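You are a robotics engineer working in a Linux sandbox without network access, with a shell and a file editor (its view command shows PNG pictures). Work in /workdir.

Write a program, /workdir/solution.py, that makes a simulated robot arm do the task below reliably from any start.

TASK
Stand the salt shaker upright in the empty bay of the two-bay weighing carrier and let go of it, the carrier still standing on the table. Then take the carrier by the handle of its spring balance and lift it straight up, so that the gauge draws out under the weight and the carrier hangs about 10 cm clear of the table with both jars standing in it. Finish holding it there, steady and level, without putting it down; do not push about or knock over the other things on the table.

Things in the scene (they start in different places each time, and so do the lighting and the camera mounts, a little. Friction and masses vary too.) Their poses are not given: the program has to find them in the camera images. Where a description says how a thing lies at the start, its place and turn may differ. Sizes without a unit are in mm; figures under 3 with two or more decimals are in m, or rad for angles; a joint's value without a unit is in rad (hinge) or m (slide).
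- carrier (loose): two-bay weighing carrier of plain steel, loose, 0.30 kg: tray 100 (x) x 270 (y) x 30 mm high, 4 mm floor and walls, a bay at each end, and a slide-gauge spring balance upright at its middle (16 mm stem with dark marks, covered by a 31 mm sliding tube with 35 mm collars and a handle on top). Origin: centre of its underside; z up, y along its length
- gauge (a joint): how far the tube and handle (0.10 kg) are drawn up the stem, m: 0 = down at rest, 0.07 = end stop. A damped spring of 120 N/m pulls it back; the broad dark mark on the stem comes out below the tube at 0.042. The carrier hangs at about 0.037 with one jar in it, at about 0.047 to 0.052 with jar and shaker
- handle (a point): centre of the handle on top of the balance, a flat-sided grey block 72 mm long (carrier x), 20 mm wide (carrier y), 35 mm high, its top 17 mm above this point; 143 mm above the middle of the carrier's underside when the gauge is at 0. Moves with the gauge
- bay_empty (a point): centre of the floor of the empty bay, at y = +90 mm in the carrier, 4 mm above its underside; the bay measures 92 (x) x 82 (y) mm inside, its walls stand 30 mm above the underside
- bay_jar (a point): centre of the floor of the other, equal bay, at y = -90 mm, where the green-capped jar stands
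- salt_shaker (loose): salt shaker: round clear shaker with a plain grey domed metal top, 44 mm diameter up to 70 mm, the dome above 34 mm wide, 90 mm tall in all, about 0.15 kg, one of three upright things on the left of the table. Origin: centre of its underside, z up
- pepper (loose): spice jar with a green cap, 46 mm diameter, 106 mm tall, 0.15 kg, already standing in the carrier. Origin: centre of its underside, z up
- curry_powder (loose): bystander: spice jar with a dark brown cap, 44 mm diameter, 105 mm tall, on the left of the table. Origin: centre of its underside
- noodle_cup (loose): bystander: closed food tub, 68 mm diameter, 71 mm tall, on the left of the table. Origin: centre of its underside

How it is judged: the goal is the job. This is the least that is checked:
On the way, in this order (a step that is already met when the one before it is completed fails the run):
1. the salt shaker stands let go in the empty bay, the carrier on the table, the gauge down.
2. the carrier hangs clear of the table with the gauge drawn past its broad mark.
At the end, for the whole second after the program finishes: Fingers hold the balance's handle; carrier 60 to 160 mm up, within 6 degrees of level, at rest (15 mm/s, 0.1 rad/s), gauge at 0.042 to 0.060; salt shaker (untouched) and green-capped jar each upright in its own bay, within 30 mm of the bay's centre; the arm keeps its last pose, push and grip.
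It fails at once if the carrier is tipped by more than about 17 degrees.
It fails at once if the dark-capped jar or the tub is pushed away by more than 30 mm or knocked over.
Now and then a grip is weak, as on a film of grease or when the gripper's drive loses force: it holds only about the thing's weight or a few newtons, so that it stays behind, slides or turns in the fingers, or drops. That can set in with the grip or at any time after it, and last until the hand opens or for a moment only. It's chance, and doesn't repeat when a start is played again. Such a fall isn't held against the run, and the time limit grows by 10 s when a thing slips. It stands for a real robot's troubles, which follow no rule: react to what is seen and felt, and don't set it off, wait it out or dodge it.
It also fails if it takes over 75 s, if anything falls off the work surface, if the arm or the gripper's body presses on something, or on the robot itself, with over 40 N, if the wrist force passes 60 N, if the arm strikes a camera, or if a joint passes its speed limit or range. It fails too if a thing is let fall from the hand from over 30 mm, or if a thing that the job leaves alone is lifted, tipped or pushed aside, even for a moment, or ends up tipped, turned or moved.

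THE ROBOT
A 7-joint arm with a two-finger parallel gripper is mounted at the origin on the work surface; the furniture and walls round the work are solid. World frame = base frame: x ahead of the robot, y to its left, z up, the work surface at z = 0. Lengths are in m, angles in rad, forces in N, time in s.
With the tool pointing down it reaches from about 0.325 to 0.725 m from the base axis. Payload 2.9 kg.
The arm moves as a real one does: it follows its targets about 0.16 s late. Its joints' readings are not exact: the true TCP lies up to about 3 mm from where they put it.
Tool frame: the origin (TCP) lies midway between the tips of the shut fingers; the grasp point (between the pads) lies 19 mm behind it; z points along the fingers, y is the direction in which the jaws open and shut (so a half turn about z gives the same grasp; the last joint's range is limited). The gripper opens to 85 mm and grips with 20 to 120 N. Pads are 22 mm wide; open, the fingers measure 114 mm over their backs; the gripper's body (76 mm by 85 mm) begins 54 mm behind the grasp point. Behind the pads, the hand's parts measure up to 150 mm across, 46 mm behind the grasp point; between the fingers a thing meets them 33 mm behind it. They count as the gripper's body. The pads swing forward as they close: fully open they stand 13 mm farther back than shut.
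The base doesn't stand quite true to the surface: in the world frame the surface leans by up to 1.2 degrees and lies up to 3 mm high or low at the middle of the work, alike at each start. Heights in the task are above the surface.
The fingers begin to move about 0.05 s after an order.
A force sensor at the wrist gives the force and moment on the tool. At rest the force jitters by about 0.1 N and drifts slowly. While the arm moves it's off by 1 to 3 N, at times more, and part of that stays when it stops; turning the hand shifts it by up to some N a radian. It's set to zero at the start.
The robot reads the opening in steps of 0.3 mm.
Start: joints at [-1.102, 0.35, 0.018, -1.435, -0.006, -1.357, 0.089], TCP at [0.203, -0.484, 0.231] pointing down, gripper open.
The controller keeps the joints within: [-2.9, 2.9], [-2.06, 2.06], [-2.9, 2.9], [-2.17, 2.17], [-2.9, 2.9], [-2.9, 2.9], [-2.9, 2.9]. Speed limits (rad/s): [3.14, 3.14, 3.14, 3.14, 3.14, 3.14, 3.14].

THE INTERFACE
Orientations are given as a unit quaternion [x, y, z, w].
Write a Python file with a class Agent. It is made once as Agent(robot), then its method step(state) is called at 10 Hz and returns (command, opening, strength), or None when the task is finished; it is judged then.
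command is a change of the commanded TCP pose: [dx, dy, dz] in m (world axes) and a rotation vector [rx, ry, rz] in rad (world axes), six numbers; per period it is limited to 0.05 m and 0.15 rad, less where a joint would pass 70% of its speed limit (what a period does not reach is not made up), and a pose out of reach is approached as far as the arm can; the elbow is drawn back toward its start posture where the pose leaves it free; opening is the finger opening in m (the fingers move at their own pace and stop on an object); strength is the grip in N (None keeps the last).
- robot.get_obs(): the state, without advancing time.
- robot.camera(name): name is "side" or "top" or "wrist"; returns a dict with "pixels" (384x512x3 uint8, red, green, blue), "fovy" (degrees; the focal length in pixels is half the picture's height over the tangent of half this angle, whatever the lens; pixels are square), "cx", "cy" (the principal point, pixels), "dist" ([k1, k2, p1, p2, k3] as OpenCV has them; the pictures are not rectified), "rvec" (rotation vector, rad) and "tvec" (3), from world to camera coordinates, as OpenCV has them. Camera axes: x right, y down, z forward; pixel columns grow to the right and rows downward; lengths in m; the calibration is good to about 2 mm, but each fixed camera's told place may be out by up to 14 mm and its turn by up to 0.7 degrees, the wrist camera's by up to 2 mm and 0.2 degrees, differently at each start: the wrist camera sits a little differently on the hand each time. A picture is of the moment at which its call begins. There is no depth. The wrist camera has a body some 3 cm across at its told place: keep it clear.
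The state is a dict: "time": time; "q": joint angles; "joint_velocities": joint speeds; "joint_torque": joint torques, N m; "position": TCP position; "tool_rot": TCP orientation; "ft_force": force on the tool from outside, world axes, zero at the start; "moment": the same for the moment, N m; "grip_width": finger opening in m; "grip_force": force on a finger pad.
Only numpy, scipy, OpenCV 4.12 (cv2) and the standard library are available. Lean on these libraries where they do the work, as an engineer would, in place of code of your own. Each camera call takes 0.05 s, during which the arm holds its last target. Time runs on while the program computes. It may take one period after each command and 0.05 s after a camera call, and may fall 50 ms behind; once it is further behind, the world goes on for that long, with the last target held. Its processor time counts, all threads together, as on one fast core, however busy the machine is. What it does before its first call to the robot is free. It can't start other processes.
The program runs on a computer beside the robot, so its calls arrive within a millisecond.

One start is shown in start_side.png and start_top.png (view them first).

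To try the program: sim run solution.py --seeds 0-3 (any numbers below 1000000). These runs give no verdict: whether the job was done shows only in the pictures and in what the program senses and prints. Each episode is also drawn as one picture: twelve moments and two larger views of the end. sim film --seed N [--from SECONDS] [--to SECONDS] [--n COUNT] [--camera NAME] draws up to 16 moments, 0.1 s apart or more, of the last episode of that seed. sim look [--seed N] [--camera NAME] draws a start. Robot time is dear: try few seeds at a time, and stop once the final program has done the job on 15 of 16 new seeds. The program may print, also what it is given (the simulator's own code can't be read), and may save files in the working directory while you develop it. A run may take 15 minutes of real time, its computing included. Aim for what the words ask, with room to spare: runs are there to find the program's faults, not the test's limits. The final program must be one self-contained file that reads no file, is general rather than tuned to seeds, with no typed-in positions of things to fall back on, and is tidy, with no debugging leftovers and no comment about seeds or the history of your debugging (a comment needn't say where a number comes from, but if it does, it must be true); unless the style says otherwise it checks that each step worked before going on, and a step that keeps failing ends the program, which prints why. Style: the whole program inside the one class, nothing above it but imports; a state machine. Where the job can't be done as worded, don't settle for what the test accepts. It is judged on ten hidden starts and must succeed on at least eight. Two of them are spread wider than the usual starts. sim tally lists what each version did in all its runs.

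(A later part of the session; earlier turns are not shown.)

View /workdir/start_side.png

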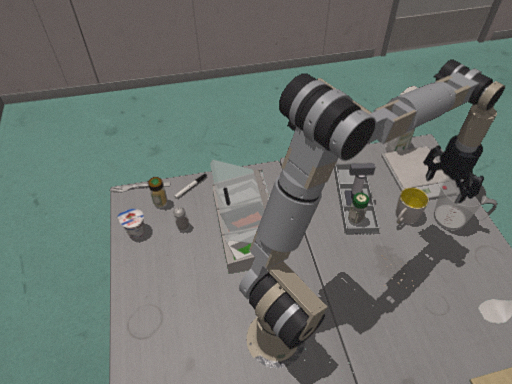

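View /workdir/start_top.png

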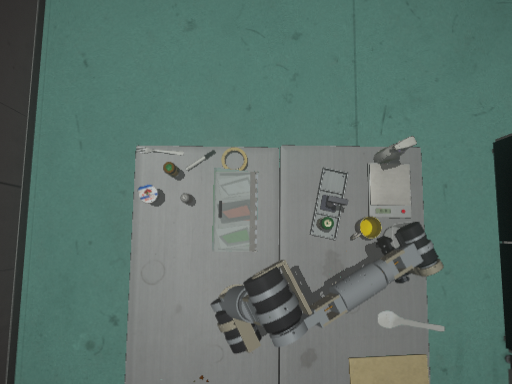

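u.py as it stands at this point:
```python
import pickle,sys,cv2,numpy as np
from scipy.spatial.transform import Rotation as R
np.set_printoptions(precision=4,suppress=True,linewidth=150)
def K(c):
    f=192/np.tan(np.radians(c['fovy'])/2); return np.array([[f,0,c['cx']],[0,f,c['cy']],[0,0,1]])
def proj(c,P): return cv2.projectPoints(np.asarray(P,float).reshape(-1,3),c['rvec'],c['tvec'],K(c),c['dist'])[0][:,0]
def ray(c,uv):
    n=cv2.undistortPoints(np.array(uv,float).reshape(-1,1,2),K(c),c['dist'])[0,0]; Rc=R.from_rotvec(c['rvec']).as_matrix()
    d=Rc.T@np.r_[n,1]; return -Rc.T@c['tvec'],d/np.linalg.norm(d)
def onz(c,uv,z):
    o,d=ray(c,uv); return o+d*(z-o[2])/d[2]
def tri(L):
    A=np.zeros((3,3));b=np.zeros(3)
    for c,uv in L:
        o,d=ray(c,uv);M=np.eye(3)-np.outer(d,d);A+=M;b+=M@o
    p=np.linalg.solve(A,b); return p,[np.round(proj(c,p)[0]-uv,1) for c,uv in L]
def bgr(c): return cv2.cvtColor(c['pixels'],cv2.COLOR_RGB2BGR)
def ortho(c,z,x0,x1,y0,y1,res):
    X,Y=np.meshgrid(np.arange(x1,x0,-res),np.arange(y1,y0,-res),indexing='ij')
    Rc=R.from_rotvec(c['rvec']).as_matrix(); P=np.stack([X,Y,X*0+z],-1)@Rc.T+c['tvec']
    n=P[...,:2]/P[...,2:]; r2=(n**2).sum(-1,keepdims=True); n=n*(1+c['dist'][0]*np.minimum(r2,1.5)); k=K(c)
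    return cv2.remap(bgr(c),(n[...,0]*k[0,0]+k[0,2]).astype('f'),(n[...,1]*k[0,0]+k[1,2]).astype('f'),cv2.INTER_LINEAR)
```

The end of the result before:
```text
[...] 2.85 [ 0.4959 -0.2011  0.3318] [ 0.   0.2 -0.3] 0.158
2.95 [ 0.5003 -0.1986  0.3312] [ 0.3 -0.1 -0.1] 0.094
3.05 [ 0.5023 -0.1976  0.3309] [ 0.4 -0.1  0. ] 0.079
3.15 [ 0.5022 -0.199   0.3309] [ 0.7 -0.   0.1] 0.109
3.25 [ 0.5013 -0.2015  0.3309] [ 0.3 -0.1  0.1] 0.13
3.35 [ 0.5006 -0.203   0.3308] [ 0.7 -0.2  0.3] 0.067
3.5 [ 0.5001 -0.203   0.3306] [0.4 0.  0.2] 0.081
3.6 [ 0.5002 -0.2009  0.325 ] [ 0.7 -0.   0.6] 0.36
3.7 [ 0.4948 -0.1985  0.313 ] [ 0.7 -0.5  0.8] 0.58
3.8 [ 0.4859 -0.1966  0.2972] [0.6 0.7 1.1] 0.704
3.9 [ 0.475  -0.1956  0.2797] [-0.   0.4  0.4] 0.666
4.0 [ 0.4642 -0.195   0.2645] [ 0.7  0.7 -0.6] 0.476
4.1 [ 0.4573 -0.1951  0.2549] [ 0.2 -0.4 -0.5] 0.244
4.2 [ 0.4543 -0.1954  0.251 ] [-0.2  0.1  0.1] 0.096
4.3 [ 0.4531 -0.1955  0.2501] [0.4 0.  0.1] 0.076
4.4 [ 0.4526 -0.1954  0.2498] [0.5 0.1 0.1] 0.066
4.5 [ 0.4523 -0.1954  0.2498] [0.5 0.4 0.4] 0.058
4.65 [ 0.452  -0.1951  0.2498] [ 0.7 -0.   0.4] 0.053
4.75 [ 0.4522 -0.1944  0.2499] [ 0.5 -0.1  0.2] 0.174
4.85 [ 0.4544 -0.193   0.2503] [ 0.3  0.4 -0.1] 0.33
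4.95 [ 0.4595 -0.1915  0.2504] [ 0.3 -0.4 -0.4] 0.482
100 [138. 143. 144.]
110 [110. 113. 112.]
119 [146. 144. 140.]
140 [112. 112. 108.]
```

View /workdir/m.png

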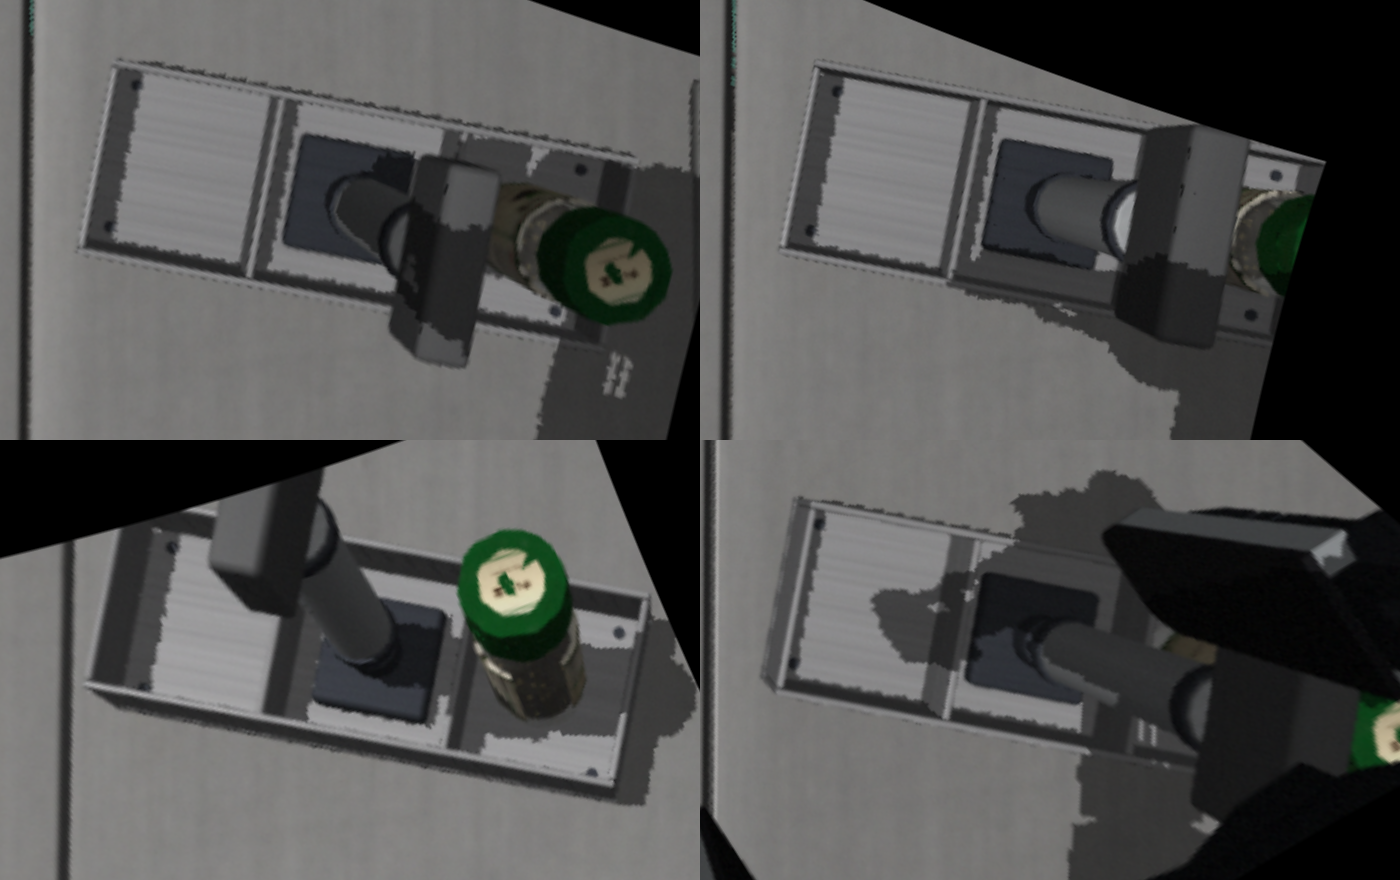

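```bash
cd /workdir; cat > per.py <<'E'
import cv2
import numpy as np
from scipy.optimize import minimize
from scipy.spatial import cKDTree
from scipy.spatial.transform import Rotation


class Agent:
    HOLE_RING = 0.0061
    SHAKER_TOP = 0.089
    BAY_Y = 0.090
    RIM = 0.030
    HANDLE_TOP = 0.160
    LID_TOP = 0.17
    # ---- camera geometry
    def look(self, name):
        shot = self.robot.camera(name)
        focal = shot["pixels"].shape[0] / 2 / np.tan(np.radians(shot["fovy"]) / 2)
        rot = Rotation.from_rotvec(np.ravel(shot["rvec"])).as_matrix()
        return dict(shot, rot=rot, eye=-rot.T @ np.ravel(shot["tvec"]),
                    K=np.array([[focal, 0, shot["cx"]], [0, focal, shot["cy"]], [0, 0, 1]]),
                    grey=np.log(shot["pixels"].mean(2, dtype=np.float32) + 15))

    @staticmethod
    def project(view, points):
        return cv2.projectPoints(points, view["rvec"], view["tvec"], view["K"], view["dist"])[0][:, 0]

    @staticmethod
    def on_plane(view, pixels, z):
        flat = cv2.undistortPoints(np.float64(pixels).reshape(-1, 1, 2), view["K"], view["dist"])[:, 0]
        rays = np.c_[flat, np.ones(len(flat))] @ view["rot"]
        return view["eye"] + rays * (z - view["eye"][2]) / rays[:, 2:]

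    @staticmethod
    def turn(yaw):
        return Rotation.from_rotvec([0, 0, yaw]).as_matrix()

    def plan_view(self, view, image, centre, yaw, half, step):
        nx, ny = np.round(np.divide(half, step)).astype(int)
        axes = self.turn(yaw)[:, :2] * step
        corner = centre - axes @ [nx, ny]
        to_camera = view["rot"] @ np.c_[axes, corner - view["eye"]]
        maps = cv2.initUndistortRectifyMap(view["K"], view["dist"], np.linalg.inv(to_camera), np.eye(3),
                                           (2 * nx + 1, 2 * ny + 1), cv2.CV_32FC1)
        return cv2.remap(image, *maps, cv2.INTER_LINEAR, borderMode=cv2.BORDER_REPLICATE)

    def find_round(self, view, kind, near, span):
        height, radius = {"green": (0.108, 0.023), "brown": (0.105, 0.022), "tub": (0.071, 0.034)}[kind]
        step = 0.002
        centre = np.r_[near[:2], height]
        r, g, b = cv2.split(np.float32(self.plan_view(view, view["pixels"], centre, 0, (span, span), step)) + 3)
        n = int(radius / step) + 4
        rho = np.hypot(*np.mgrid[-n:n + 1, -n:n + 1]) * step

        def share(mask, inner, outer):
            ring = np.float32((rho >= inner) & (rho <= outer))
            return cv2.filter2D(np.float32(mask), -1, ring / ring.sum(), borderType=cv2.BORDER_CONSTANT)

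        green = (g > 1.4 * r) & (g > 1.25 * b)
        if kind == "green":
            score = share(green, 0.015, radius) * share((r > b) & ~green, 0, 0.012) ** 0.5
        elif kind == "brown":
            score = share((r > 1.15 * g) & (g > 1.5 * b), 0.014, radius) * share(green, 0, 0.009) ** 0.5
        else:
            blue, red = b > 1.3 * r, (r > 1.3 * g) & (g < 1.3 * b)
            printed = blue | red | (g > 1.25 * np.median(g))
            score = ((share(printed, 0, radius) - share(printed, radius + step, 1) / 2)
                     * np.minimum(share(b > 1.6 * r, 0, radius) / 0.04, 1) * np.minimum(share(red, 0, radius) / 0.03, 1))
        _, best, _, at = cv2.minMaxLoc(cv2.GaussianBlur(score, (0, 0), 1))
        return centre[:2] + (np.array(at) - len(score) // 2) * step, best

    def find_lid(self, view, carrier):
        r, g, _ = cv2.split(cv2.GaussianBlur(np.float32(view["pixels"]), (0, 0), 0.8) + 1)
        tint = np.log(g / r)
        table = np.median(tint[np.abs(tint) < 0.12])
        mask = cv2.morphologyEx(np.uint8(tint > table + 0.04), cv2.MORPH_OPEN, np.ones((3, 3)))
        best, best_area = None, 0.02
        for contour in cv2.findContours(mask, cv2.RETR_LIST, cv2.CHAIN_APPROX_SIMPLE)[0]:
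            hull = np.float32(self.on_plane(view, cv2.convexHull(contour), self.LID_TOP)[:, :2])
            area = cv2.contourArea(hull)
            if best_area < area < 0.08 and cv2.pointPolygonTest(hull, tuple(carrier[:2]), True) < -0.03:
                best, best_area = hull, area
        return best

    def carrier_edges(self):
        lines = [((x, -0.133), (x, 0.133), self.RIM) for x in (-0.050, -0.046, 0.046, 0.050)]
        lines += [((-0.046, y), (0.046, y), self.RIM) for y in (-0.135, -0.131, -0.049, -0.045, 0.045, 0.049, 0.131, 0.135)]
        lines += [((x, -0.008), (x, 0.008), 0.158) for x in (-0.036, 0.036)]
        lines += [((-0.033, y), (0.033, y), 0.158) for y in (-0.010, 0.010)]
        points, across = [], []
        for a, b, z in lines:
            xy = np.linspace(a, b, int(np.hypot(*np.subtract(a, b)) / 0.004) + 1)
            points.append(np.c_[xy, np.full(len(xy), z)])
            across.append(np.tile([a[0] == b[0], a[1] == b[1], 0.0], (len(xy), 1)))
        return np.vstack(points), np.vstack(across)

    def match_tray(self, view, guesses, reach, step):
        points, across = self.carrier_edges()
        half = np.array([0.056, 0.14])
        n = np.round(half / step).astype(int)
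        stencil = np.zeros((2 * n[1] + 1, 2 * n[0] + 1, 2), np.float32)
        rim = points[:, 2] == self.RIM
        at = np.round(points[rim, :2] / step).astype(int) + n
        stencil[at[:, 1], at[:, 0]] = across[rim, :2] / rim.sum()
        found = []
        for x, y, z, yaw in guesses:
            flat = self.plan_view(view, view["grey"], np.array([x, y, z + self.RIM]), yaw, half + reach, step)
            slope = np.sqrt(np.abs(np.dstack([cv2.Sobel(flat, -1, 1, 0), cv2.Sobel(flat, -1, 0, 1)])))
            score = cv2.matchTemplate(np.minimum(slope, 1) - np.minimum(slope[..., ::-1], 1) / 2, stencil, cv2.TM_CCORR)
            _, best, _, at = cv2.minMaxLoc(score)
            shift = self.turn(yaw)[:2, :2] @ (np.array(at) - np.array(score.shape[::-1]) // 2) * step
            found.append((best, x + shift[0], y + shift[1], z, yaw))
        best = max(found)
        return np.array(best[1:]), best[0]

    def fit_carrier(self, views, pose):
        points, across = self.carrier_edges()
        sides = np.vstack([points + 0.0008 * across, points - 0.0008 * across])
        scale = np.array([0.001, 0.001, 0.001, 0.008])

        def contrast(change):
            x, y, z, yaw = pose + change * scale
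            world = sides @ self.turn(yaw).T + [x, y, z]
            total = 0
            for view in views:
                at = np.float32(self.project(view, world)).reshape(2, -1, 2)
                grey = cv2.remap(view["grey"], at, None, cv2.INTER_LINEAR, borderMode=cv2.BORDER_REPLICATE)
                total += np.tanh(np.abs(grey[0] - grey[1]) / 0.15).mean()
            return total / len(views)

        starts = [np.array([0, 0, dz, 0.0]) for dz in (-4, 0, 4)]
        fits = [minimize(lambda c: -contrast(c), s, method="Nelder-Mead",
                         options=dict(initial_simplex=s + np.vstack([np.zeros(4), 2 * np.eye(4)]), xatol=0.2, fatol=1e-3))
                for s in starts]
        best = min(fits, key=lambda fit: fit.fun)
        return pose + best.x * scale, -best.fun

    def find_holes(self, view, z):
        size = max(0.7, 0.0006 * view["K"][0, 0] / (view["eye"][2] - z))
        dark = cv2.GaussianBlur(view["grey"], (0, 0), 2 * size) - cv2.GaussianBlur(view["grey"], (0, 0), size)
        rows, cols = np.nonzero((dark == cv2.dilate(dark, np.ones((3, 3)))) & (dark > 0.025))
        if len(rows) < 7:
            return None
        weight = np.maximum(dark, 0)
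        ramp = np.float32([[-1, 0, 1]] * 3)
        total = cv2.boxFilter(weight, -1, (3, 3), normalize=False)[rows, cols]
        pixels = np.c_[cols + cv2.filter2D(weight, -1, ramp)[rows, cols] / total,
                       rows + cv2.filter2D(weight, -1, ramp.T)[rows, cols] / total]
        spots = self.on_plane(view, pixels, z)
        gap, near = cKDTree(spots).query(spots, k=7)
        arms = (spots[near[:, 1:]] - spots[:, None])[..., :2] @ [1, 1j]
        heading = np.angle(np.exp(6j * np.angle(arms)).sum(1))[:, None] / 6
        ideal = np.median(gap[:, 1:], axis=1)[:, None] * np.exp(1j * (heading + np.arange(6) * np.pi / 3))
        miss = np.abs(ideal[:, :, None] - arms[:, None]).min(2)
        error = np.sort(miss, axis=1)[:, :5].mean(1) + np.abs(np.abs(ideal[:, 0]) - self.HOLE_RING) / 3
        best = np.argmin(error)
        self.dbg = np.sort(error)[:2] * 1e3, dark[rows, cols][near[best]].min(), len(rows)
        return spots[best] if error[best] < 0.0008 else None
E
cat > t1.py <<'E'
from u import *
from per import Agent
import time
sh,log=pickle.load(open('d/p1_558876.pkl','rb'))
class Rb:
    def camera(s,n): return s.c
a=Agent(); a.robot=Rb()
def V(c): a.robot.c=c; return a.look('x')
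for i in range(2,12):
    t=time.time(); v=V(sh[i]); print(i,a.find_holes(v,.089),a.dbg,round(time.time()-t,3), a.find_round(v,'brown',(.43,.33),.07),a.find_round(v,'tub',(.37,.2),.07))
p=np.array([.50,-.32,0,-.15])
for L in ([3],[4],[2],[5],[3,4],[2,3,4,5]):
    t=time.time(); q,s=a.match_tray(V(sh[L[0]]),[p+[0,0,0,d] for d in np.arange(-.15,.16,.02)],.04,.0015); t1=time.time()
    print(L,q,s,a.fit_carrier([V(sh[i]) for i in L],q),t1-t,time.time()-t1)
o=[]
for s in range(100,160):
    c=dict(sh[0]); c['pixels']=cv2.imread(f'looks/t{s}.png')[...,::-1].copy(); v=V(c); t=time.time()
    g,sg=a.find_round(v,'green',(.4,0),.6); b,sb=a.find_round(v,'brown',(.4,.3),.35); u,su=a.find_round(v,'tub',(.4,.3),.35)
    q,sq=a.match_tray(v,[(*(g+a.turn(y)[:2,1]*.09),0,y) for y in np.radians(np.arange(0,360,3))],.012,.002)
    lid=a.find_lid(v,q)
    print(s,np.round([sg,sb,su,sq],2),q,lid.min(0),lid.max(0),(a.turn(q[3]).T[:2,:2]@(g-q[:2])),round(time.time()-t,2))
    im=cv2.resize(bgr(c),None,fx=1.5,fy=1.5)
    P=lambda x:np.int32((a.project(v,np.array(x,float).reshape(-1,3))+.5)*1.5)
    for pt,z,r in((g,.108,9),(b,.105,9),(u,.071,14)): cv2.circle(im,tuple(map(int,P([*pt,z])[0])),r,(255,0,255),1)
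    cv2.polylines(im,[P(np.array([[-.05,-.135,.03],[.05,-.135,.03],[.05,.135,.03],[-.05,.135,.03]])@a.turn(q[3]).T+q[:3]),P(np.c_[lid,lid[:,0]*0+.17])],True,(0,0,255),1)
    o.append(im[200:390,190:590])
cv2.imwrite('m.png',np.vstack([np.hstack(o[i:i+5]) for i in range(0,60,5)]))
E
python3 t1.py
```

View /workdir/m.png

```text
2 [ 0.4866 -0.4744  0.089 ] (array([0.644 , 1.0395]), np.float32(0.1063714), 2524) 0.014 (array([0.36, 0.26]), 0.0) (array([0.3 , 0.13]), 0.0)
3 [ 0.4516 -0.4047  0.089 ] (array([0.6832, 0.8402]), np.float32(0.03750515), 2809) 0.014 (array([0.36, 0.26]), 0.0) (array([0.366, 0.21 ]), 0.6564990282058716)
4 None (array([0.8558, 0.8817]), np.float32(0.047855616), 2562) 0.013 (array([0.36, 0.26]), 0.0) (array([0.324, 0.192]), 0.00043893870315514505)
5 None (array([0.8293, 0.9265]), np.float32(0.027136803), 2223) 0.012 (array([0.36, 0.26]), 0.0) (array([0.3 , 0.13]), 0.0)
6 [0.4263 0.1519 0.089 ] (array([0.3332, 0.7397]), np.float32(0.13971472), 2837) 0.013 (array([0.358, 0.4  ]), nan) (array([0.358, 0.208]), 0.6746373772621155)
7 [0.424  0.1519 0.089 ] (array([0.6349, 0.7359]), np.float32(0.109642506), 2167) 0.012 (array([0.358, 0.4  ]), nan) (array([0.354, 0.202]), 0.8202216625213623)
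8 None (array([0.8208, 0.8805]), np.float32(0.03422165), 1497) 0.01 (array([0.358, 0.4  ]), nan) (array([0.37 , 0.242]), 0.7066584825515747)
9 None (array([1.0524, 1.088 ]), np.float32(0.028074741), 1061) 0.009 (array([0.358, 0.4  ]), nan) (array([0.41, 0.24]), 0.7142003774642944)
10 None (array([1.0378, 1.0522]), np.float32(0.03442955), 1070) 0.008 (array([0.358, 0.4  ]), nan) (array([0.3 , 0.13]), 0.0)
11 [0.4284 0.1511 0.089 ] (array([0.4272, 0.8762]), np.float32(0.36249685), 2330) 0.011 (array([0.36, 0.26]), 0.0) (array([0.36 , 0.202]), 0.8772056698799133)
[3] [ 0.4999 -0.3291  0.     -0.18  ] 0.5760215520858765 (array([ 0.4998, -0.3305, -0.0042, -0.1875]), np.float64(0.6852508187294006)) 0.05322003364562988 0.05295968055725098
[4] [ 0.4966 -0.3301  0.     -0.18  ] 0.44277423620224 (array([ 0.4972, -0.3308, -0.0015, -0.1888]), np.float64(0.5811648964881897)) 0.04849362373352051 0.04457449913024902
[2] [ 0.4991 -0.3336  0.     -0.18  ] 0.5399102568626404 (array([ 0.5019, -0.3327, -0.0034, -0.1898]), np.float64(0.6073647737503052)) 0.048688411712646484 0.051134586334228516
[5] [ 0.4984 -0.3289  0.     -0.18  ] 0.4905509948730469 (array([ 0.4977, -0.3283,  0.0028, -0.1867]), np.float64(0.5309082269668579)) 0.05023026466369629 0.045151472091674805
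[3, 4] [ 0.4999 -0.3291  0.     -0.18  ] 0.5760215520858765 (array([ 0.4962, -0.3295, -0.0011, -0.1871]), np.float64(0.6150903105735779)) 0.04611396789550781 0.08927321434020996
[2, 3, 4, 5] [ 0.4991 -0.3336  0.     -0.18  ] 0.5399102568626404 (array([ 0.4967, -0.3298, -0.0029, -0.1865]), np.float64(0.554273784160614)) 0.04902172088623047 0.17196178436279297
/workdir/per.py:63: RuntimeWarning: invalid value encountered in sqrt
  score = share((r > 1.15 * g) & (g > 1.5 * b), 0.014, radius) * share(green, 0, 0.009) ** 0.5
/workdir/per.py:61: RuntimeWarning: invalid value encountered in sqrt
  score = share(green, 0.015, radius) * share((r > b) & ~green, 0, 0.012) ** 0.5
Traceback (most recent call last):
  File "/workdir/t1.py", line 21, in <module>
    print(s,np.round([sg,sb,su,sq],2),q,lid.min(0),lid.max(0),(a.turn(q[3]).T[:2,:2]@(g-q[:2])),round(time.time()-t,2))
                                        ^^^^^^^
AttributeError: 'NoneType' object has no attribute 'min'
```

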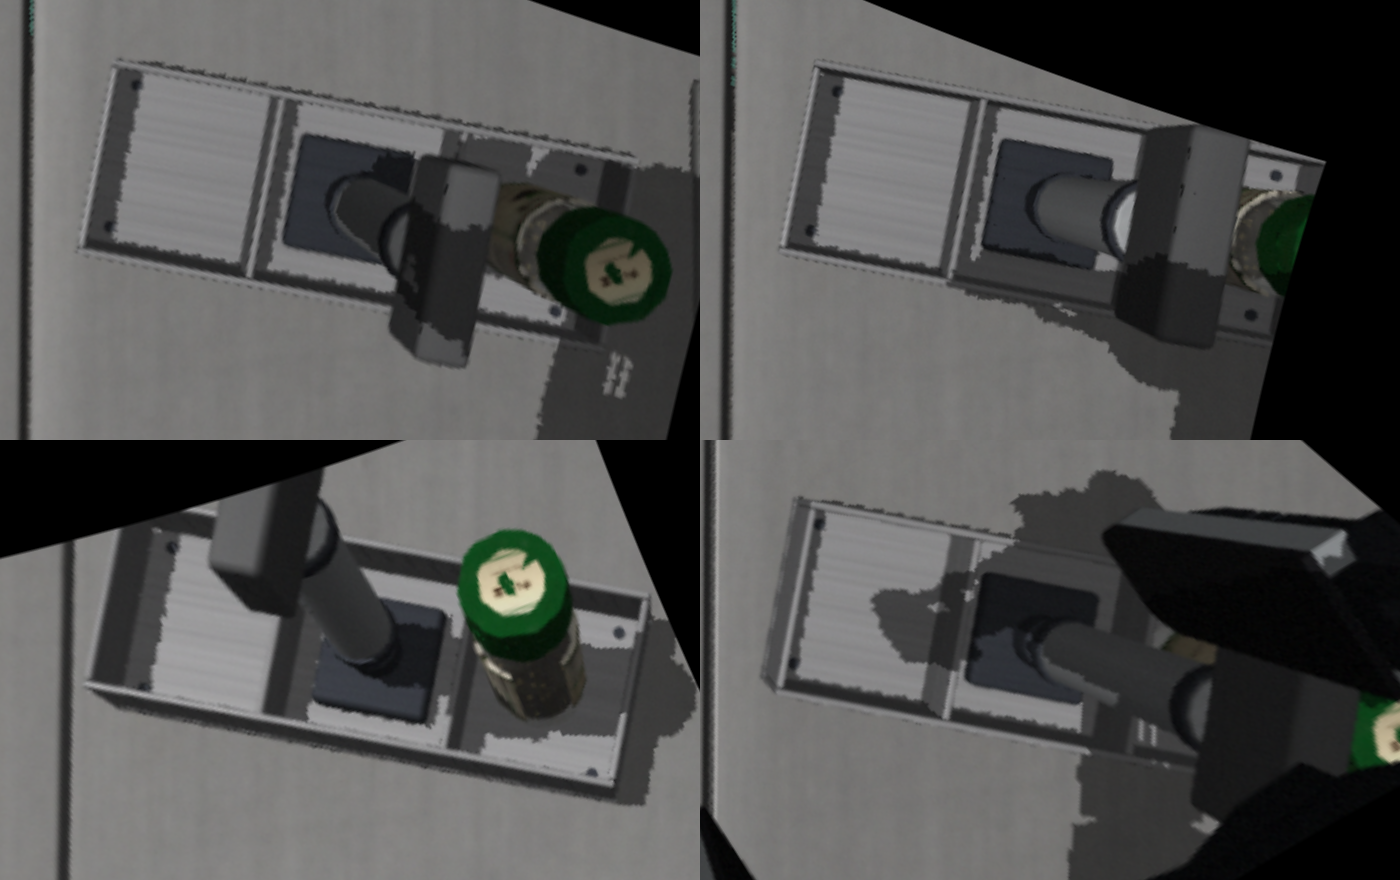

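```bash
cd /workdir; python3 - <<'E'
s=open('per.py').read()
s=s.replace("return cv2.filter2D(np.float32(mask), -1, ring / ring.sum(), borderType=cv2.BORDER_CONSTANT)","return np.abs(cv2.filter2D(np.float32(mask), -1, ring / ring.sum(), borderType=cv2.BORDER_CONSTANT))")
a=s.index("        dark = cv2.GaussianBlur(view"); b=s.index("        rows, cols = np.nonzero")
s=s[:a]+'''        smooth = cv2.GaussianBlur(view["grey"], (0, 0), size)
        xx, xy, yy = (cv2.Sobel(smooth, -1, 2 - k, k, scale=size ** 2 / 4) for k in range(3))
        dark = (xx + yy) / 2 - np.hypot((xx - yy) / 2, xy) * 1.5
'''+s[b:]
s=s.replace("dark > 0.025","dark > 0.012")
open('per.py','w').write(s)
E
python3 t1.py
```

View /workdir/m.png

```text
2 None (array([1.4936, 1.5506]), np.float32(0.012165882), 994) 0.012 (array([0.36, 0.26]), 0.0) (array([0.3 , 0.13]), 0.0)
3 None (array([1.0075, 1.1727]), np.float32(0.012265258), 1267) 0.009 (array([0.36, 0.26]), 0.0) (array([0.366, 0.21 ]), 0.6564990282058716)
4 None (array([0.8951, 1.1358]), np.float32(0.012223393), 1082) 0.009 (array([0.36, 0.26]), 0.0) (array([0.324, 0.192]), 0.00043893870315514505)
5 None (array([1.2812, 1.4466]), np.float32(0.014178277), 848) 0.007 (array([0.36, 0.26]), 0.0) (array([0.3 , 0.13]), 0.0)
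6 [0.4262 0.152  0.089 ] (array([0.4561, 1.2249]), np.float32(0.048247527), 1221) 0.009 (array([0.424, 0.344]), 0.746159017086029) (array([0.358, 0.208]), 0.6746373772621155)
7 [0.4243 0.1519 0.089 ] (array([0.7319, 1.4058]), np.float32(0.016519606), 977) 0.008 (array([0.422, 0.344]), 0.7297595143318176) (array([0.354, 0.202]), 0.8202216625213623)
8 None (array([1.1903, 1.3161]), np.float32(0.017072385), 845) 0.008 (array([0.422, 0.342]), 0.7089681625366211) (array([0.37 , 0.242]), 0.7066584825515747)
9 None (array([1.1695, 1.1844]), np.float32(0.020481257), 657) 0.007 (array([0.422, 0.342]), 0.7460883259773254) (array([0.41, 0.24]), 0.7142003774642944)
10 None (array([1.1398, 1.2196]), np.float32(0.012009138), 680) 0.007 (array([0.42 , 0.344]), 0.16520224511623383) (array([0.3 , 0.13]), 0.0)
11 [0.4284 0.151  0.089 ] (array([0.3634, 0.784 ]), np.float32(0.15897726), 856) 0.008 (array([0.36, 0.26]), 0.0) (array([0.36 , 0.202]), 0.8772056698799133)
[3] [ 0.4999 -0.3291  0.     -0.18  ] 0.5760215520858765 (array([ 0.4998, -0.3305, -0.0042, -0.1875]), np.float64(0.6852508187294006)) 0.04879570007324219 0.051841020584106445
[4] [ 0.4966 -0.3301  0.     -0.18  ] 0.44277423620224 (array([ 0.4972, -0.3308, -0.0015, -0.1888]), np.float64(0.5811648964881897)) 0.05188608169555664 0.04776573181152344
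[2] [ 0.4991 -0.3336  0.     -0.18  ] 0.5399102568626404 (array([ 0.5019, -0.3327, -0.0034, -0.1898]), np.float64(0.6073647737503052)) 0.060105085372924805 0.05275750160217285
[5] [ 0.4984 -0.3289  0.     -0.18  ] 0.4905509948730469 (array([ 0.4977, -0.3283,  0.0028, -0.1867]), np.float64(0.5309082269668579)) 0.05521678924560547 0.04500699043273926
[3, 4] [ 0.4999 -0.3291  0.     -0.18  ] 0.5760215520858765 (array([ 0.4962, -0.3295, -0.0011, -0.1871]), np.float64(0.6150903105735779)) 0.05552792549133301 0.09823727607727051
[2, 3, 4, 5] [ 0.4991 -0.3336  0.     -0.18  ] 0.5399102568626404 (array([ 0.4967, -0.3298, -0.0029, -0.1865]), np.float64(0.554273784160614)) 0.0563969612121582 0.16611385345458984
Traceback (most recent call last):
  File "/workdir/t1.py", line 21, in <module>
    print(s,np.round([sg,sb,su,sq],2),q,lid.min(0),lid.max(0),(a.turn(q[3]).T[:2,:2]@(g-q[:2])),round(time.time()-t,2))
                                        ^^^^^^^
AttributeError: 'NoneType' object has no attribute 'min'
```

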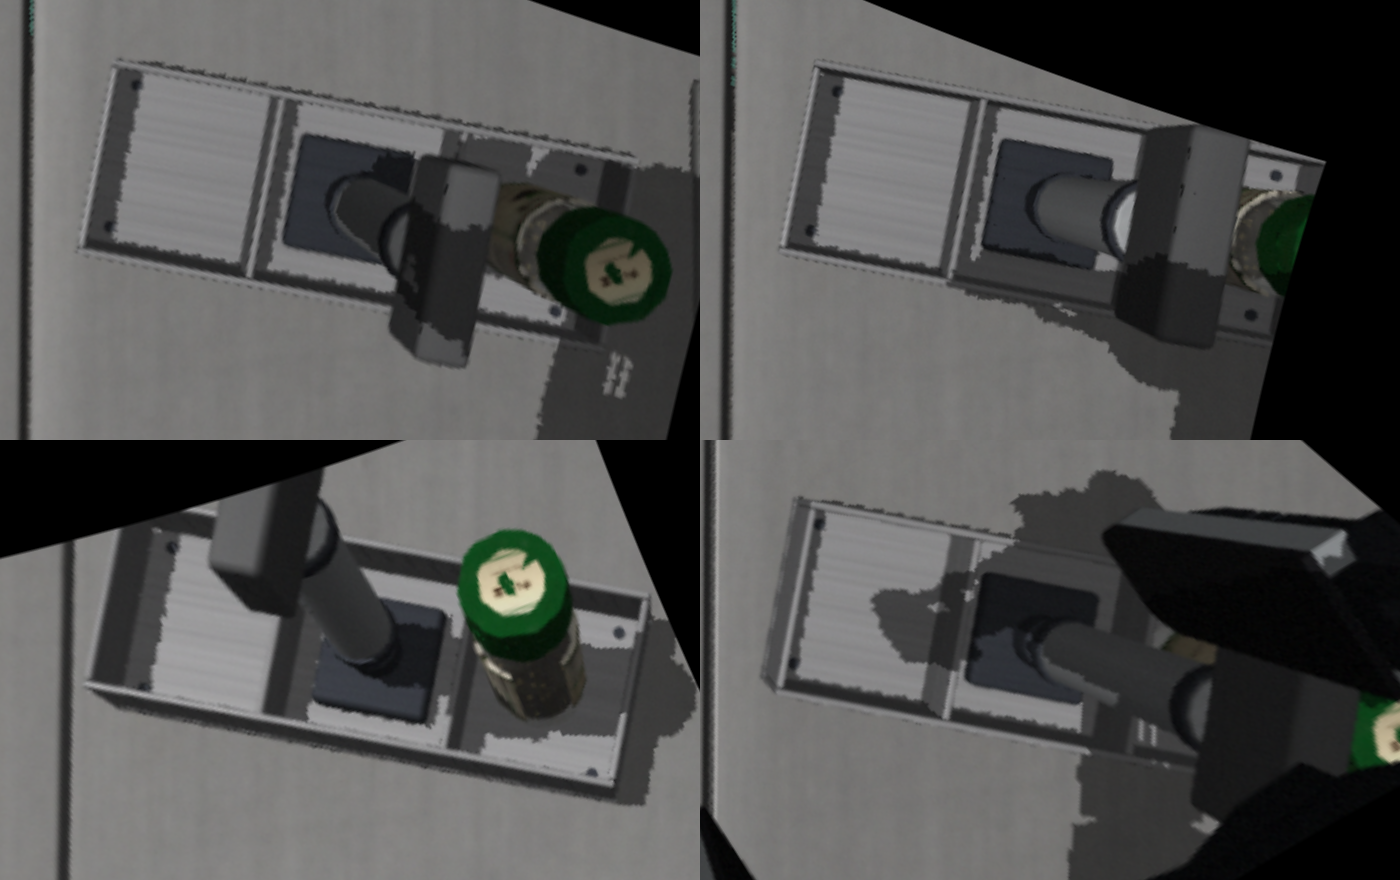

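```bash
cd /workdir; python3 -c "
from u import *
for s in (100,101,110,119):
  b,g,r=cv2.split(cv2.GaussianBlur(np.float32(cv2.imread(f'looks/a{s}.png')),(0,0),.8)+1); t=np.log(g/r)
  print(np.median(t[np.abs(t)<.12]),np.median(t[260:280,150:200]),np.median(t[175:195,230:250]),np.median(t[50:100,200:300]))
sh,log=pickle.load(open('d/p1_558876.pkl','rb'))
from per import Agent
class Rb:
    def camera(s,n): return sh[0]
a=Agent(); a.robot=Rb(); v=a.look('')
print(a.find_round(v,'green',(.4,0),.6),a.find_lid(v,[.5,-.3]))
"
```

```text
-0.011624405 -0.010994149 0.022344902 0.37565976
-0.0039171902 -0.0036297669 0.024960399 0.35194767
0.008435571 0.00904776 0.027603336 0.3653186
0.023523133 0.023976438 0.05136688 0.37942237
(array([ 0.496, -0.416]), 0.8173025250434875) None
```

```bash
cd /workdir; sed -i 's/(0, 0), 0.8) + 1)/(0, 0), 1) + 1)/; s/table + 0.04), cv2.MORPH_OPEN, np.ones((3, 3))/table + 0.015), cv2.MORPH_OPEN, np.ones((5, 5))/' per.py; rm m.png; python3 t1.py | tail -60
```

View /workdir/m.png

```text
100 [0.58 0.33 0.69 0.47] [ 0.3908 -0.3097  0.      0.4712] [ 0.2087 -0.0227] [0.515  0.1191] [ 0.01  -0.102] 0.25
101 [0.75 0.65 0.74 0.45] [ 0.4542 -0.3134  0.      0.4712] [ 0.2086 -0.0329] [0.504  0.1086] [ 0.006 -0.098] 0.24
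102 [0.69 0.43 0.78 0.5 ] [ 0.3628 -0.293   0.      6.0214] [ 0.2192 -0.0553] [0.5179 0.0778] [ 0.    -0.088] 0.25
103 [0.72 0.65 0.79 0.53] [ 0.475  -0.3193  0.      2.5656] [ 0.2014 -0.0256] [0.4971 0.1123] [-0.01  -0.082] 0.24
104 [0.81 0.59 0.7  0.68] [ 0.558 -0.292  0.     0.   ] [ 0.2134 -0.0494] [0.525  0.0928] [ 0.008 -0.098] 0.24
105 [0.77 0.65 0.67 0.49] [ 0.5113 -0.3282  0.      0.4712] [ 0.2182 -0.0523] [0.518  0.0808] [-0.    -0.094] 0.25
106 [0.77 0.67 0.7  0.5 ] [ 0.4401 -0.3318  0.      1.1519] [ 0.2006 -0.0186] [0.508  0.1264] [ 0.    -0.094] 0.25
107 [0.72 0.65 0.77 0.51] [ 0.3737 -0.2908  0.      6.0214] [ 0.2055 -0.0475] [0.5037 0.0912] [ 0.01  -0.098] 0.24
108 [0.77 0.65 0.74 0.48] [ 0.459  -0.3472  0.      3.4558] [ 0.215  -0.0548] [0.5215 0.0908] [-0.012 -0.092] 0.24
109 [0.78 0.65 0.72 0.51] [ 0.4185 -0.3506  0.      5.236 ] [ 0.1938 -0.0436] [0.4967 0.102 ] [ 0.012 -0.086] 0.24
110 [0.81 0.68 0.65 0.5 ] [ 0.4395 -0.3006  0.      5.1836] [ 0.2051 -0.033 ] [0.5003 0.1088] [ 0.    -0.078] 0.24
111 [0.76 0.72 0.68 0.47] [ 0.4068 -0.3423  0.      1.885 ] [ 0.1935 -0.0546] [0.4999 0.0831] [-0.    -0.098] 0.23
112 [0.79 0.66 0.74 0.44] [ 0.3886 -0.2709  0.      5.969 ] [ 0.1929 -0.0546] [0.4995 0.0809] [ 0.006 -0.098] 0.24
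113 [0.59 0.45 0.72 0.6 ] [ 0.4739 -0.3179  0.      3.0892] [ 0.2289 -0.0371] [0.529  0.1043] [-0.    -0.078] 0.23
114 [0.56 0.69 0.59 0.54] [ 0.4127 -0.2984  0.      1.2043] [ 0.2104 -0.0473] [0.5173 0.0977] [-0.012 -0.096] 0.24
115 [0.57 0.5  0.79 0.6 ] [ 0.4595 -0.3343  0.      4.5029] [ 0.1996 -0.0467] [0.5037 0.0946] [ 0.006 -0.078] 0.24
116 [0.47 0.49 0.68 0.47] [ 0.4169 -0.2713  0.      3.2987] [ 0.2007 -0.0223] [0.508  0.1261] [-0.002 -0.082] 0.25
117 [0.77 0.67 0.43 0.56] [ 0.4451 -0.3463  0.      6.2308] [ 0.2208 -0.0514] [0.5179 0.0905] [-0.004 -0.098] 0.25
118 [0.77 0.68 0.73 0.42] [ 0.3835 -0.283   0.      0.2618] [ 0.2078 -0.0331] [0.5043 0.1087] [-0.002 -0.102] 0.25
119 [0.74 0.58 0.77 0.56] [ 0.4534 -0.2524  0.      0.1571] [ 0.2048 -0.0229] [0.5045 0.1122] [ 0.008 -0.094] 0.25
120 [0.35 0.65 0.75 0.43] [ 0.4274 -0.2535  0.      3.6128] [ 0.2207 -0.0194] [0.5224 0.1151] [-0.    -0.078] 0.25
121 [0.7  0.36 0.69 0.45] [ 0.401  -0.3301  0.      1.4137] [ 0.2124 -0.0225] [0.508  0.1157] [-0.012 -0.09 ] 0.24
122 [0.59 0.29 0.67 0.54] [ 0.4773 -0.2534  0.      4.8171] [ 0.2202 -0.0267] [0.526  0.1119] [ 0.002 -0.082] 0.24
123 [0.82 0.65 0.69 0.49] [ 0.5154 -0.3195  0.      6.0737] [ 0.2245 -0.0336] [0.5292 0.1048] [ 0.012 -0.092] 0.24
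124 [0.79 0.64 0.72 0.55] [ 0.4279 -0.3611  0.      5.4454] [ 0.1946 -0.0532] [0.4892 0.0844] [ 0.    -0.094] 0.23
125 [0.55 0.45 0.71 0.49] [ 0.4882 -0.3506  0.      3.4034] [ 0.2275 -0.055 ] [0.5286 0.0869] [ 0.002 -0.086] 0.24
126 [0.79 0.67 0.68 0.45] [ 0.4482 -0.2993  0.      1.8326] [ 0.2191 -0.0228] [0.5225 0.1145] [-0.012 -0.096] 0.24
127 [0.7  0.49 0.72 0.59] [ 0.458  -0.306   0.      4.7124] [ 0.2176 -0.0478] [0.5217 0.0905] [ 0.    -0.088] 0.25
128 [0.79 0.65 0.71 0.55] [ 0.5073 -0.2802  0.      6.2308] [ 0.2208 -0.0306] [0.5292 0.1048] [-0.002 -0.102] 0.24
129 [0.77 0.69 0.72 0.65] [ 0.332  -0.31    0.      4.7124] [ 0.2036 -0.0362] [0.5041 0.1087] [ 0.01 -0.08] 0.23
130 [0.7  0.67 0.74 0.56] [ 0.5194 -0.2705  0.      6.0214] [ 0.2249 -0.02  ] [0.5261 0.1139] [ 0.002 -0.09 ] 0.25
131 [0.77 0.66 0.72 0.58] [ 0.42   -0.2884  0.      4.5029] [ 0.2252 -0.048 ] [0.5251 0.0941] [ 0.008 -0.078] 0.24
132 [0.76 0.67 0.67 0.5 ] [ 0.4314 -0.2217  0.      1.7279] [ 0.2228 -0.0265] [0.5259 0.1187] [ 0.002 -0.088] 0.25
133 [0.74 0.4  0.72 0.56] [ 0.4432 -0.3357  0.      3.8746] [ 0.1996 -0.0439] [0.5038 0.0973] [ 0.004 -0.084] 0.23
134 [0.81 0.7  0.69 0.53] [ 0.4411 -0.3423  0.      0.0524] [ 0.1926 -0.0539] [0.4999 0.0877] [ 0.004 -0.094] 0.24
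135 [0.64 0.52 0.66 0.52] [ 0.4911 -0.316   0.      3.7699] [ 0.2313 -0.0408] [0.529  0.1011] [-0.008 -0.098] 0.24
136 [0.72 0.65 0.76 0.65] [ 0.4173 -0.3058  0.      0.7854] [ 0.2211 -0.0333] [0.5185 0.1117] [ 0.006 -0.094] 0.24
137 [0.71 0.68 0.75 0.57] [ 0.4102 -0.3617  0.      4.5029] [ 0.2211 -0.0422] [0.5253 0.0943] [ 0.01  -0.084] 0.24
138 [0.63 0.16 0.63 0.49] [ 0.5021 -0.2593  0.      6.1785] [ 0.1971 -0.0365] [0.504  0.1051] [ 0.012 -0.096] 0.23
139 [0.8  0.46 0.71 0.56] [ 0.3953 -0.3949  0.      4.3982] [ 0.1894 -0.047 ] [0.4965 0.1017] [ 0.004 -0.08 ] 0.24
140 [0.8  0.66 0.66 0.53] [ 0.5324 -0.2202  0.      0.1571] [ 0.2141 -0.0191] [0.519  0.1224] [ 0.006 -0.1  ] 0.24
141 [0.78 0.7  0.69 0.46] [ 0.3919 -0.2473  0.      0.2618] [ 0.1903 -0.0186] [0.4974 0.123 ] [ 0.008 -0.094] 0.23
142 [0.71 0.56 0.69 0.54] [ 0.438  -0.2769  0.      1.2566] [ 0.2007 -0.0186] [0.5046 0.1227] [ 0.002 -0.094] 0.25
143 [0.67 0.46 0.67 0.46] [ 0.4304 -0.268   0.      2.5133] [ 0.2206 -0.0407] [0.5183 0.094 ] [-0.012 -0.078] 0.25
144 [0.6  0.39 0.74 0.53] [ 0.3735 -0.2911  0.      5.0265] [ 0.2071 -0.0262] [0.5113 0.1084] [ 0.008 -0.082] 0.23
145 [0.64 0.66 0.73 0.38] [ 0.389  -0.3041  0.      3.4558] [ 0.2293 -0.0266] [0.5365 0.115 ] [ 0.006 -0.082] 0.24
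146 [0.73 0.37 0.69 0.56] [ 0.4587 -0.3432  0.      0.9948] [ 0.2115 -0.0372] [0.5108 0.0944] [ 0.004 -0.092] 0.24
147 [0.71 0.7  0.71 0.55] [ 0.4186 -0.2841  0.      3.194 ] [ 0.1945 -0.0223] [0.4973 0.1139] [-0.004 -0.088] 0.25
148 [0.81 0.63 0.75 0.57] [ 0.4558 -0.3643  0.      1.2566] [ 0.225  -0.0547] [0.5216 0.0891] [ 0.004 -0.102] 0.25
149 [0.78 0.62 0.67 0.59] [ 0.3523 -0.3494  0.      0.8901] [ 0.2106 -0.0364] [0.5076 0.1085] [-0.006 -0.092] 0.25
150 [0.51 0.7  0.73 0.58] [ 0.4177 -0.3057  0.      2.5656] [ 0.2032 -0.0437] [0.5073 0.091 ] [-0.002 -0.082] 0.25
151 [0.68 0.23 0.61 0.44] [ 0.5203 -0.3388  0.      3.4034] [ 0.2313 -0.0481] [0.5324 0.0905] [ 0.    -0.094] 0.26
152 [0.69 0.68 0.7  0.38] [ 0.4373 -0.3403  0.      3.351 ] [ 0.207  -0.0441] [0.5183 0.1048] [-0.01  -0.082] 0.25
153 [0.71 0.52 0.67 0.54] [ 0.4725 -0.3062  0.      6.0214] [ 0.2038 -0.0259] [0.5114 0.1179] [ 0.004 -0.094] 0.26
154 [0.8  0.63 0.68 0.51] [ 0.4369 -0.2633  0.      0.6807] [ 0.2037 -0.033 ] [0.5112 0.1085] [ 0.008 -0.1  ] 0.25
155 [0.34 0.69 0.64 0.55] [ 0.4457 -0.2871  0.      4.3459] [ 0.2115 -0.0297] [0.5223 0.1187] [ 0.004 -0.086] 0.23
156 [0.78 0.66 0.66 0.42] [ 0.3741 -0.358   0.      1.3614] [ 0.2022 -0.0437] [0.5035 0.0952] [ 0.    -0.096] 0.23
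157 [0.81 0.63 0.72 0.57] [ 0.47   -0.348   0.      4.7124] [ 0.2149 -0.0261] [0.5114 0.1114] [ 0.004 -0.078] 0.23
158 [0.67 0.18 0.64 0.56] [ 0.3616 -0.3078  0.      4.3459] [ 0.2014 -0.026 ] [0.5077 0.1192] [ 0.004 -0.088] 0.23
159 [0.77 0.62 0.68 0.6 ] [ 0.448  -0.2784  0.      1.0996] [ 0.1998 -0.0503] [0.4965 0.0857] [ 0.002 -0.1  ] 0.24
```

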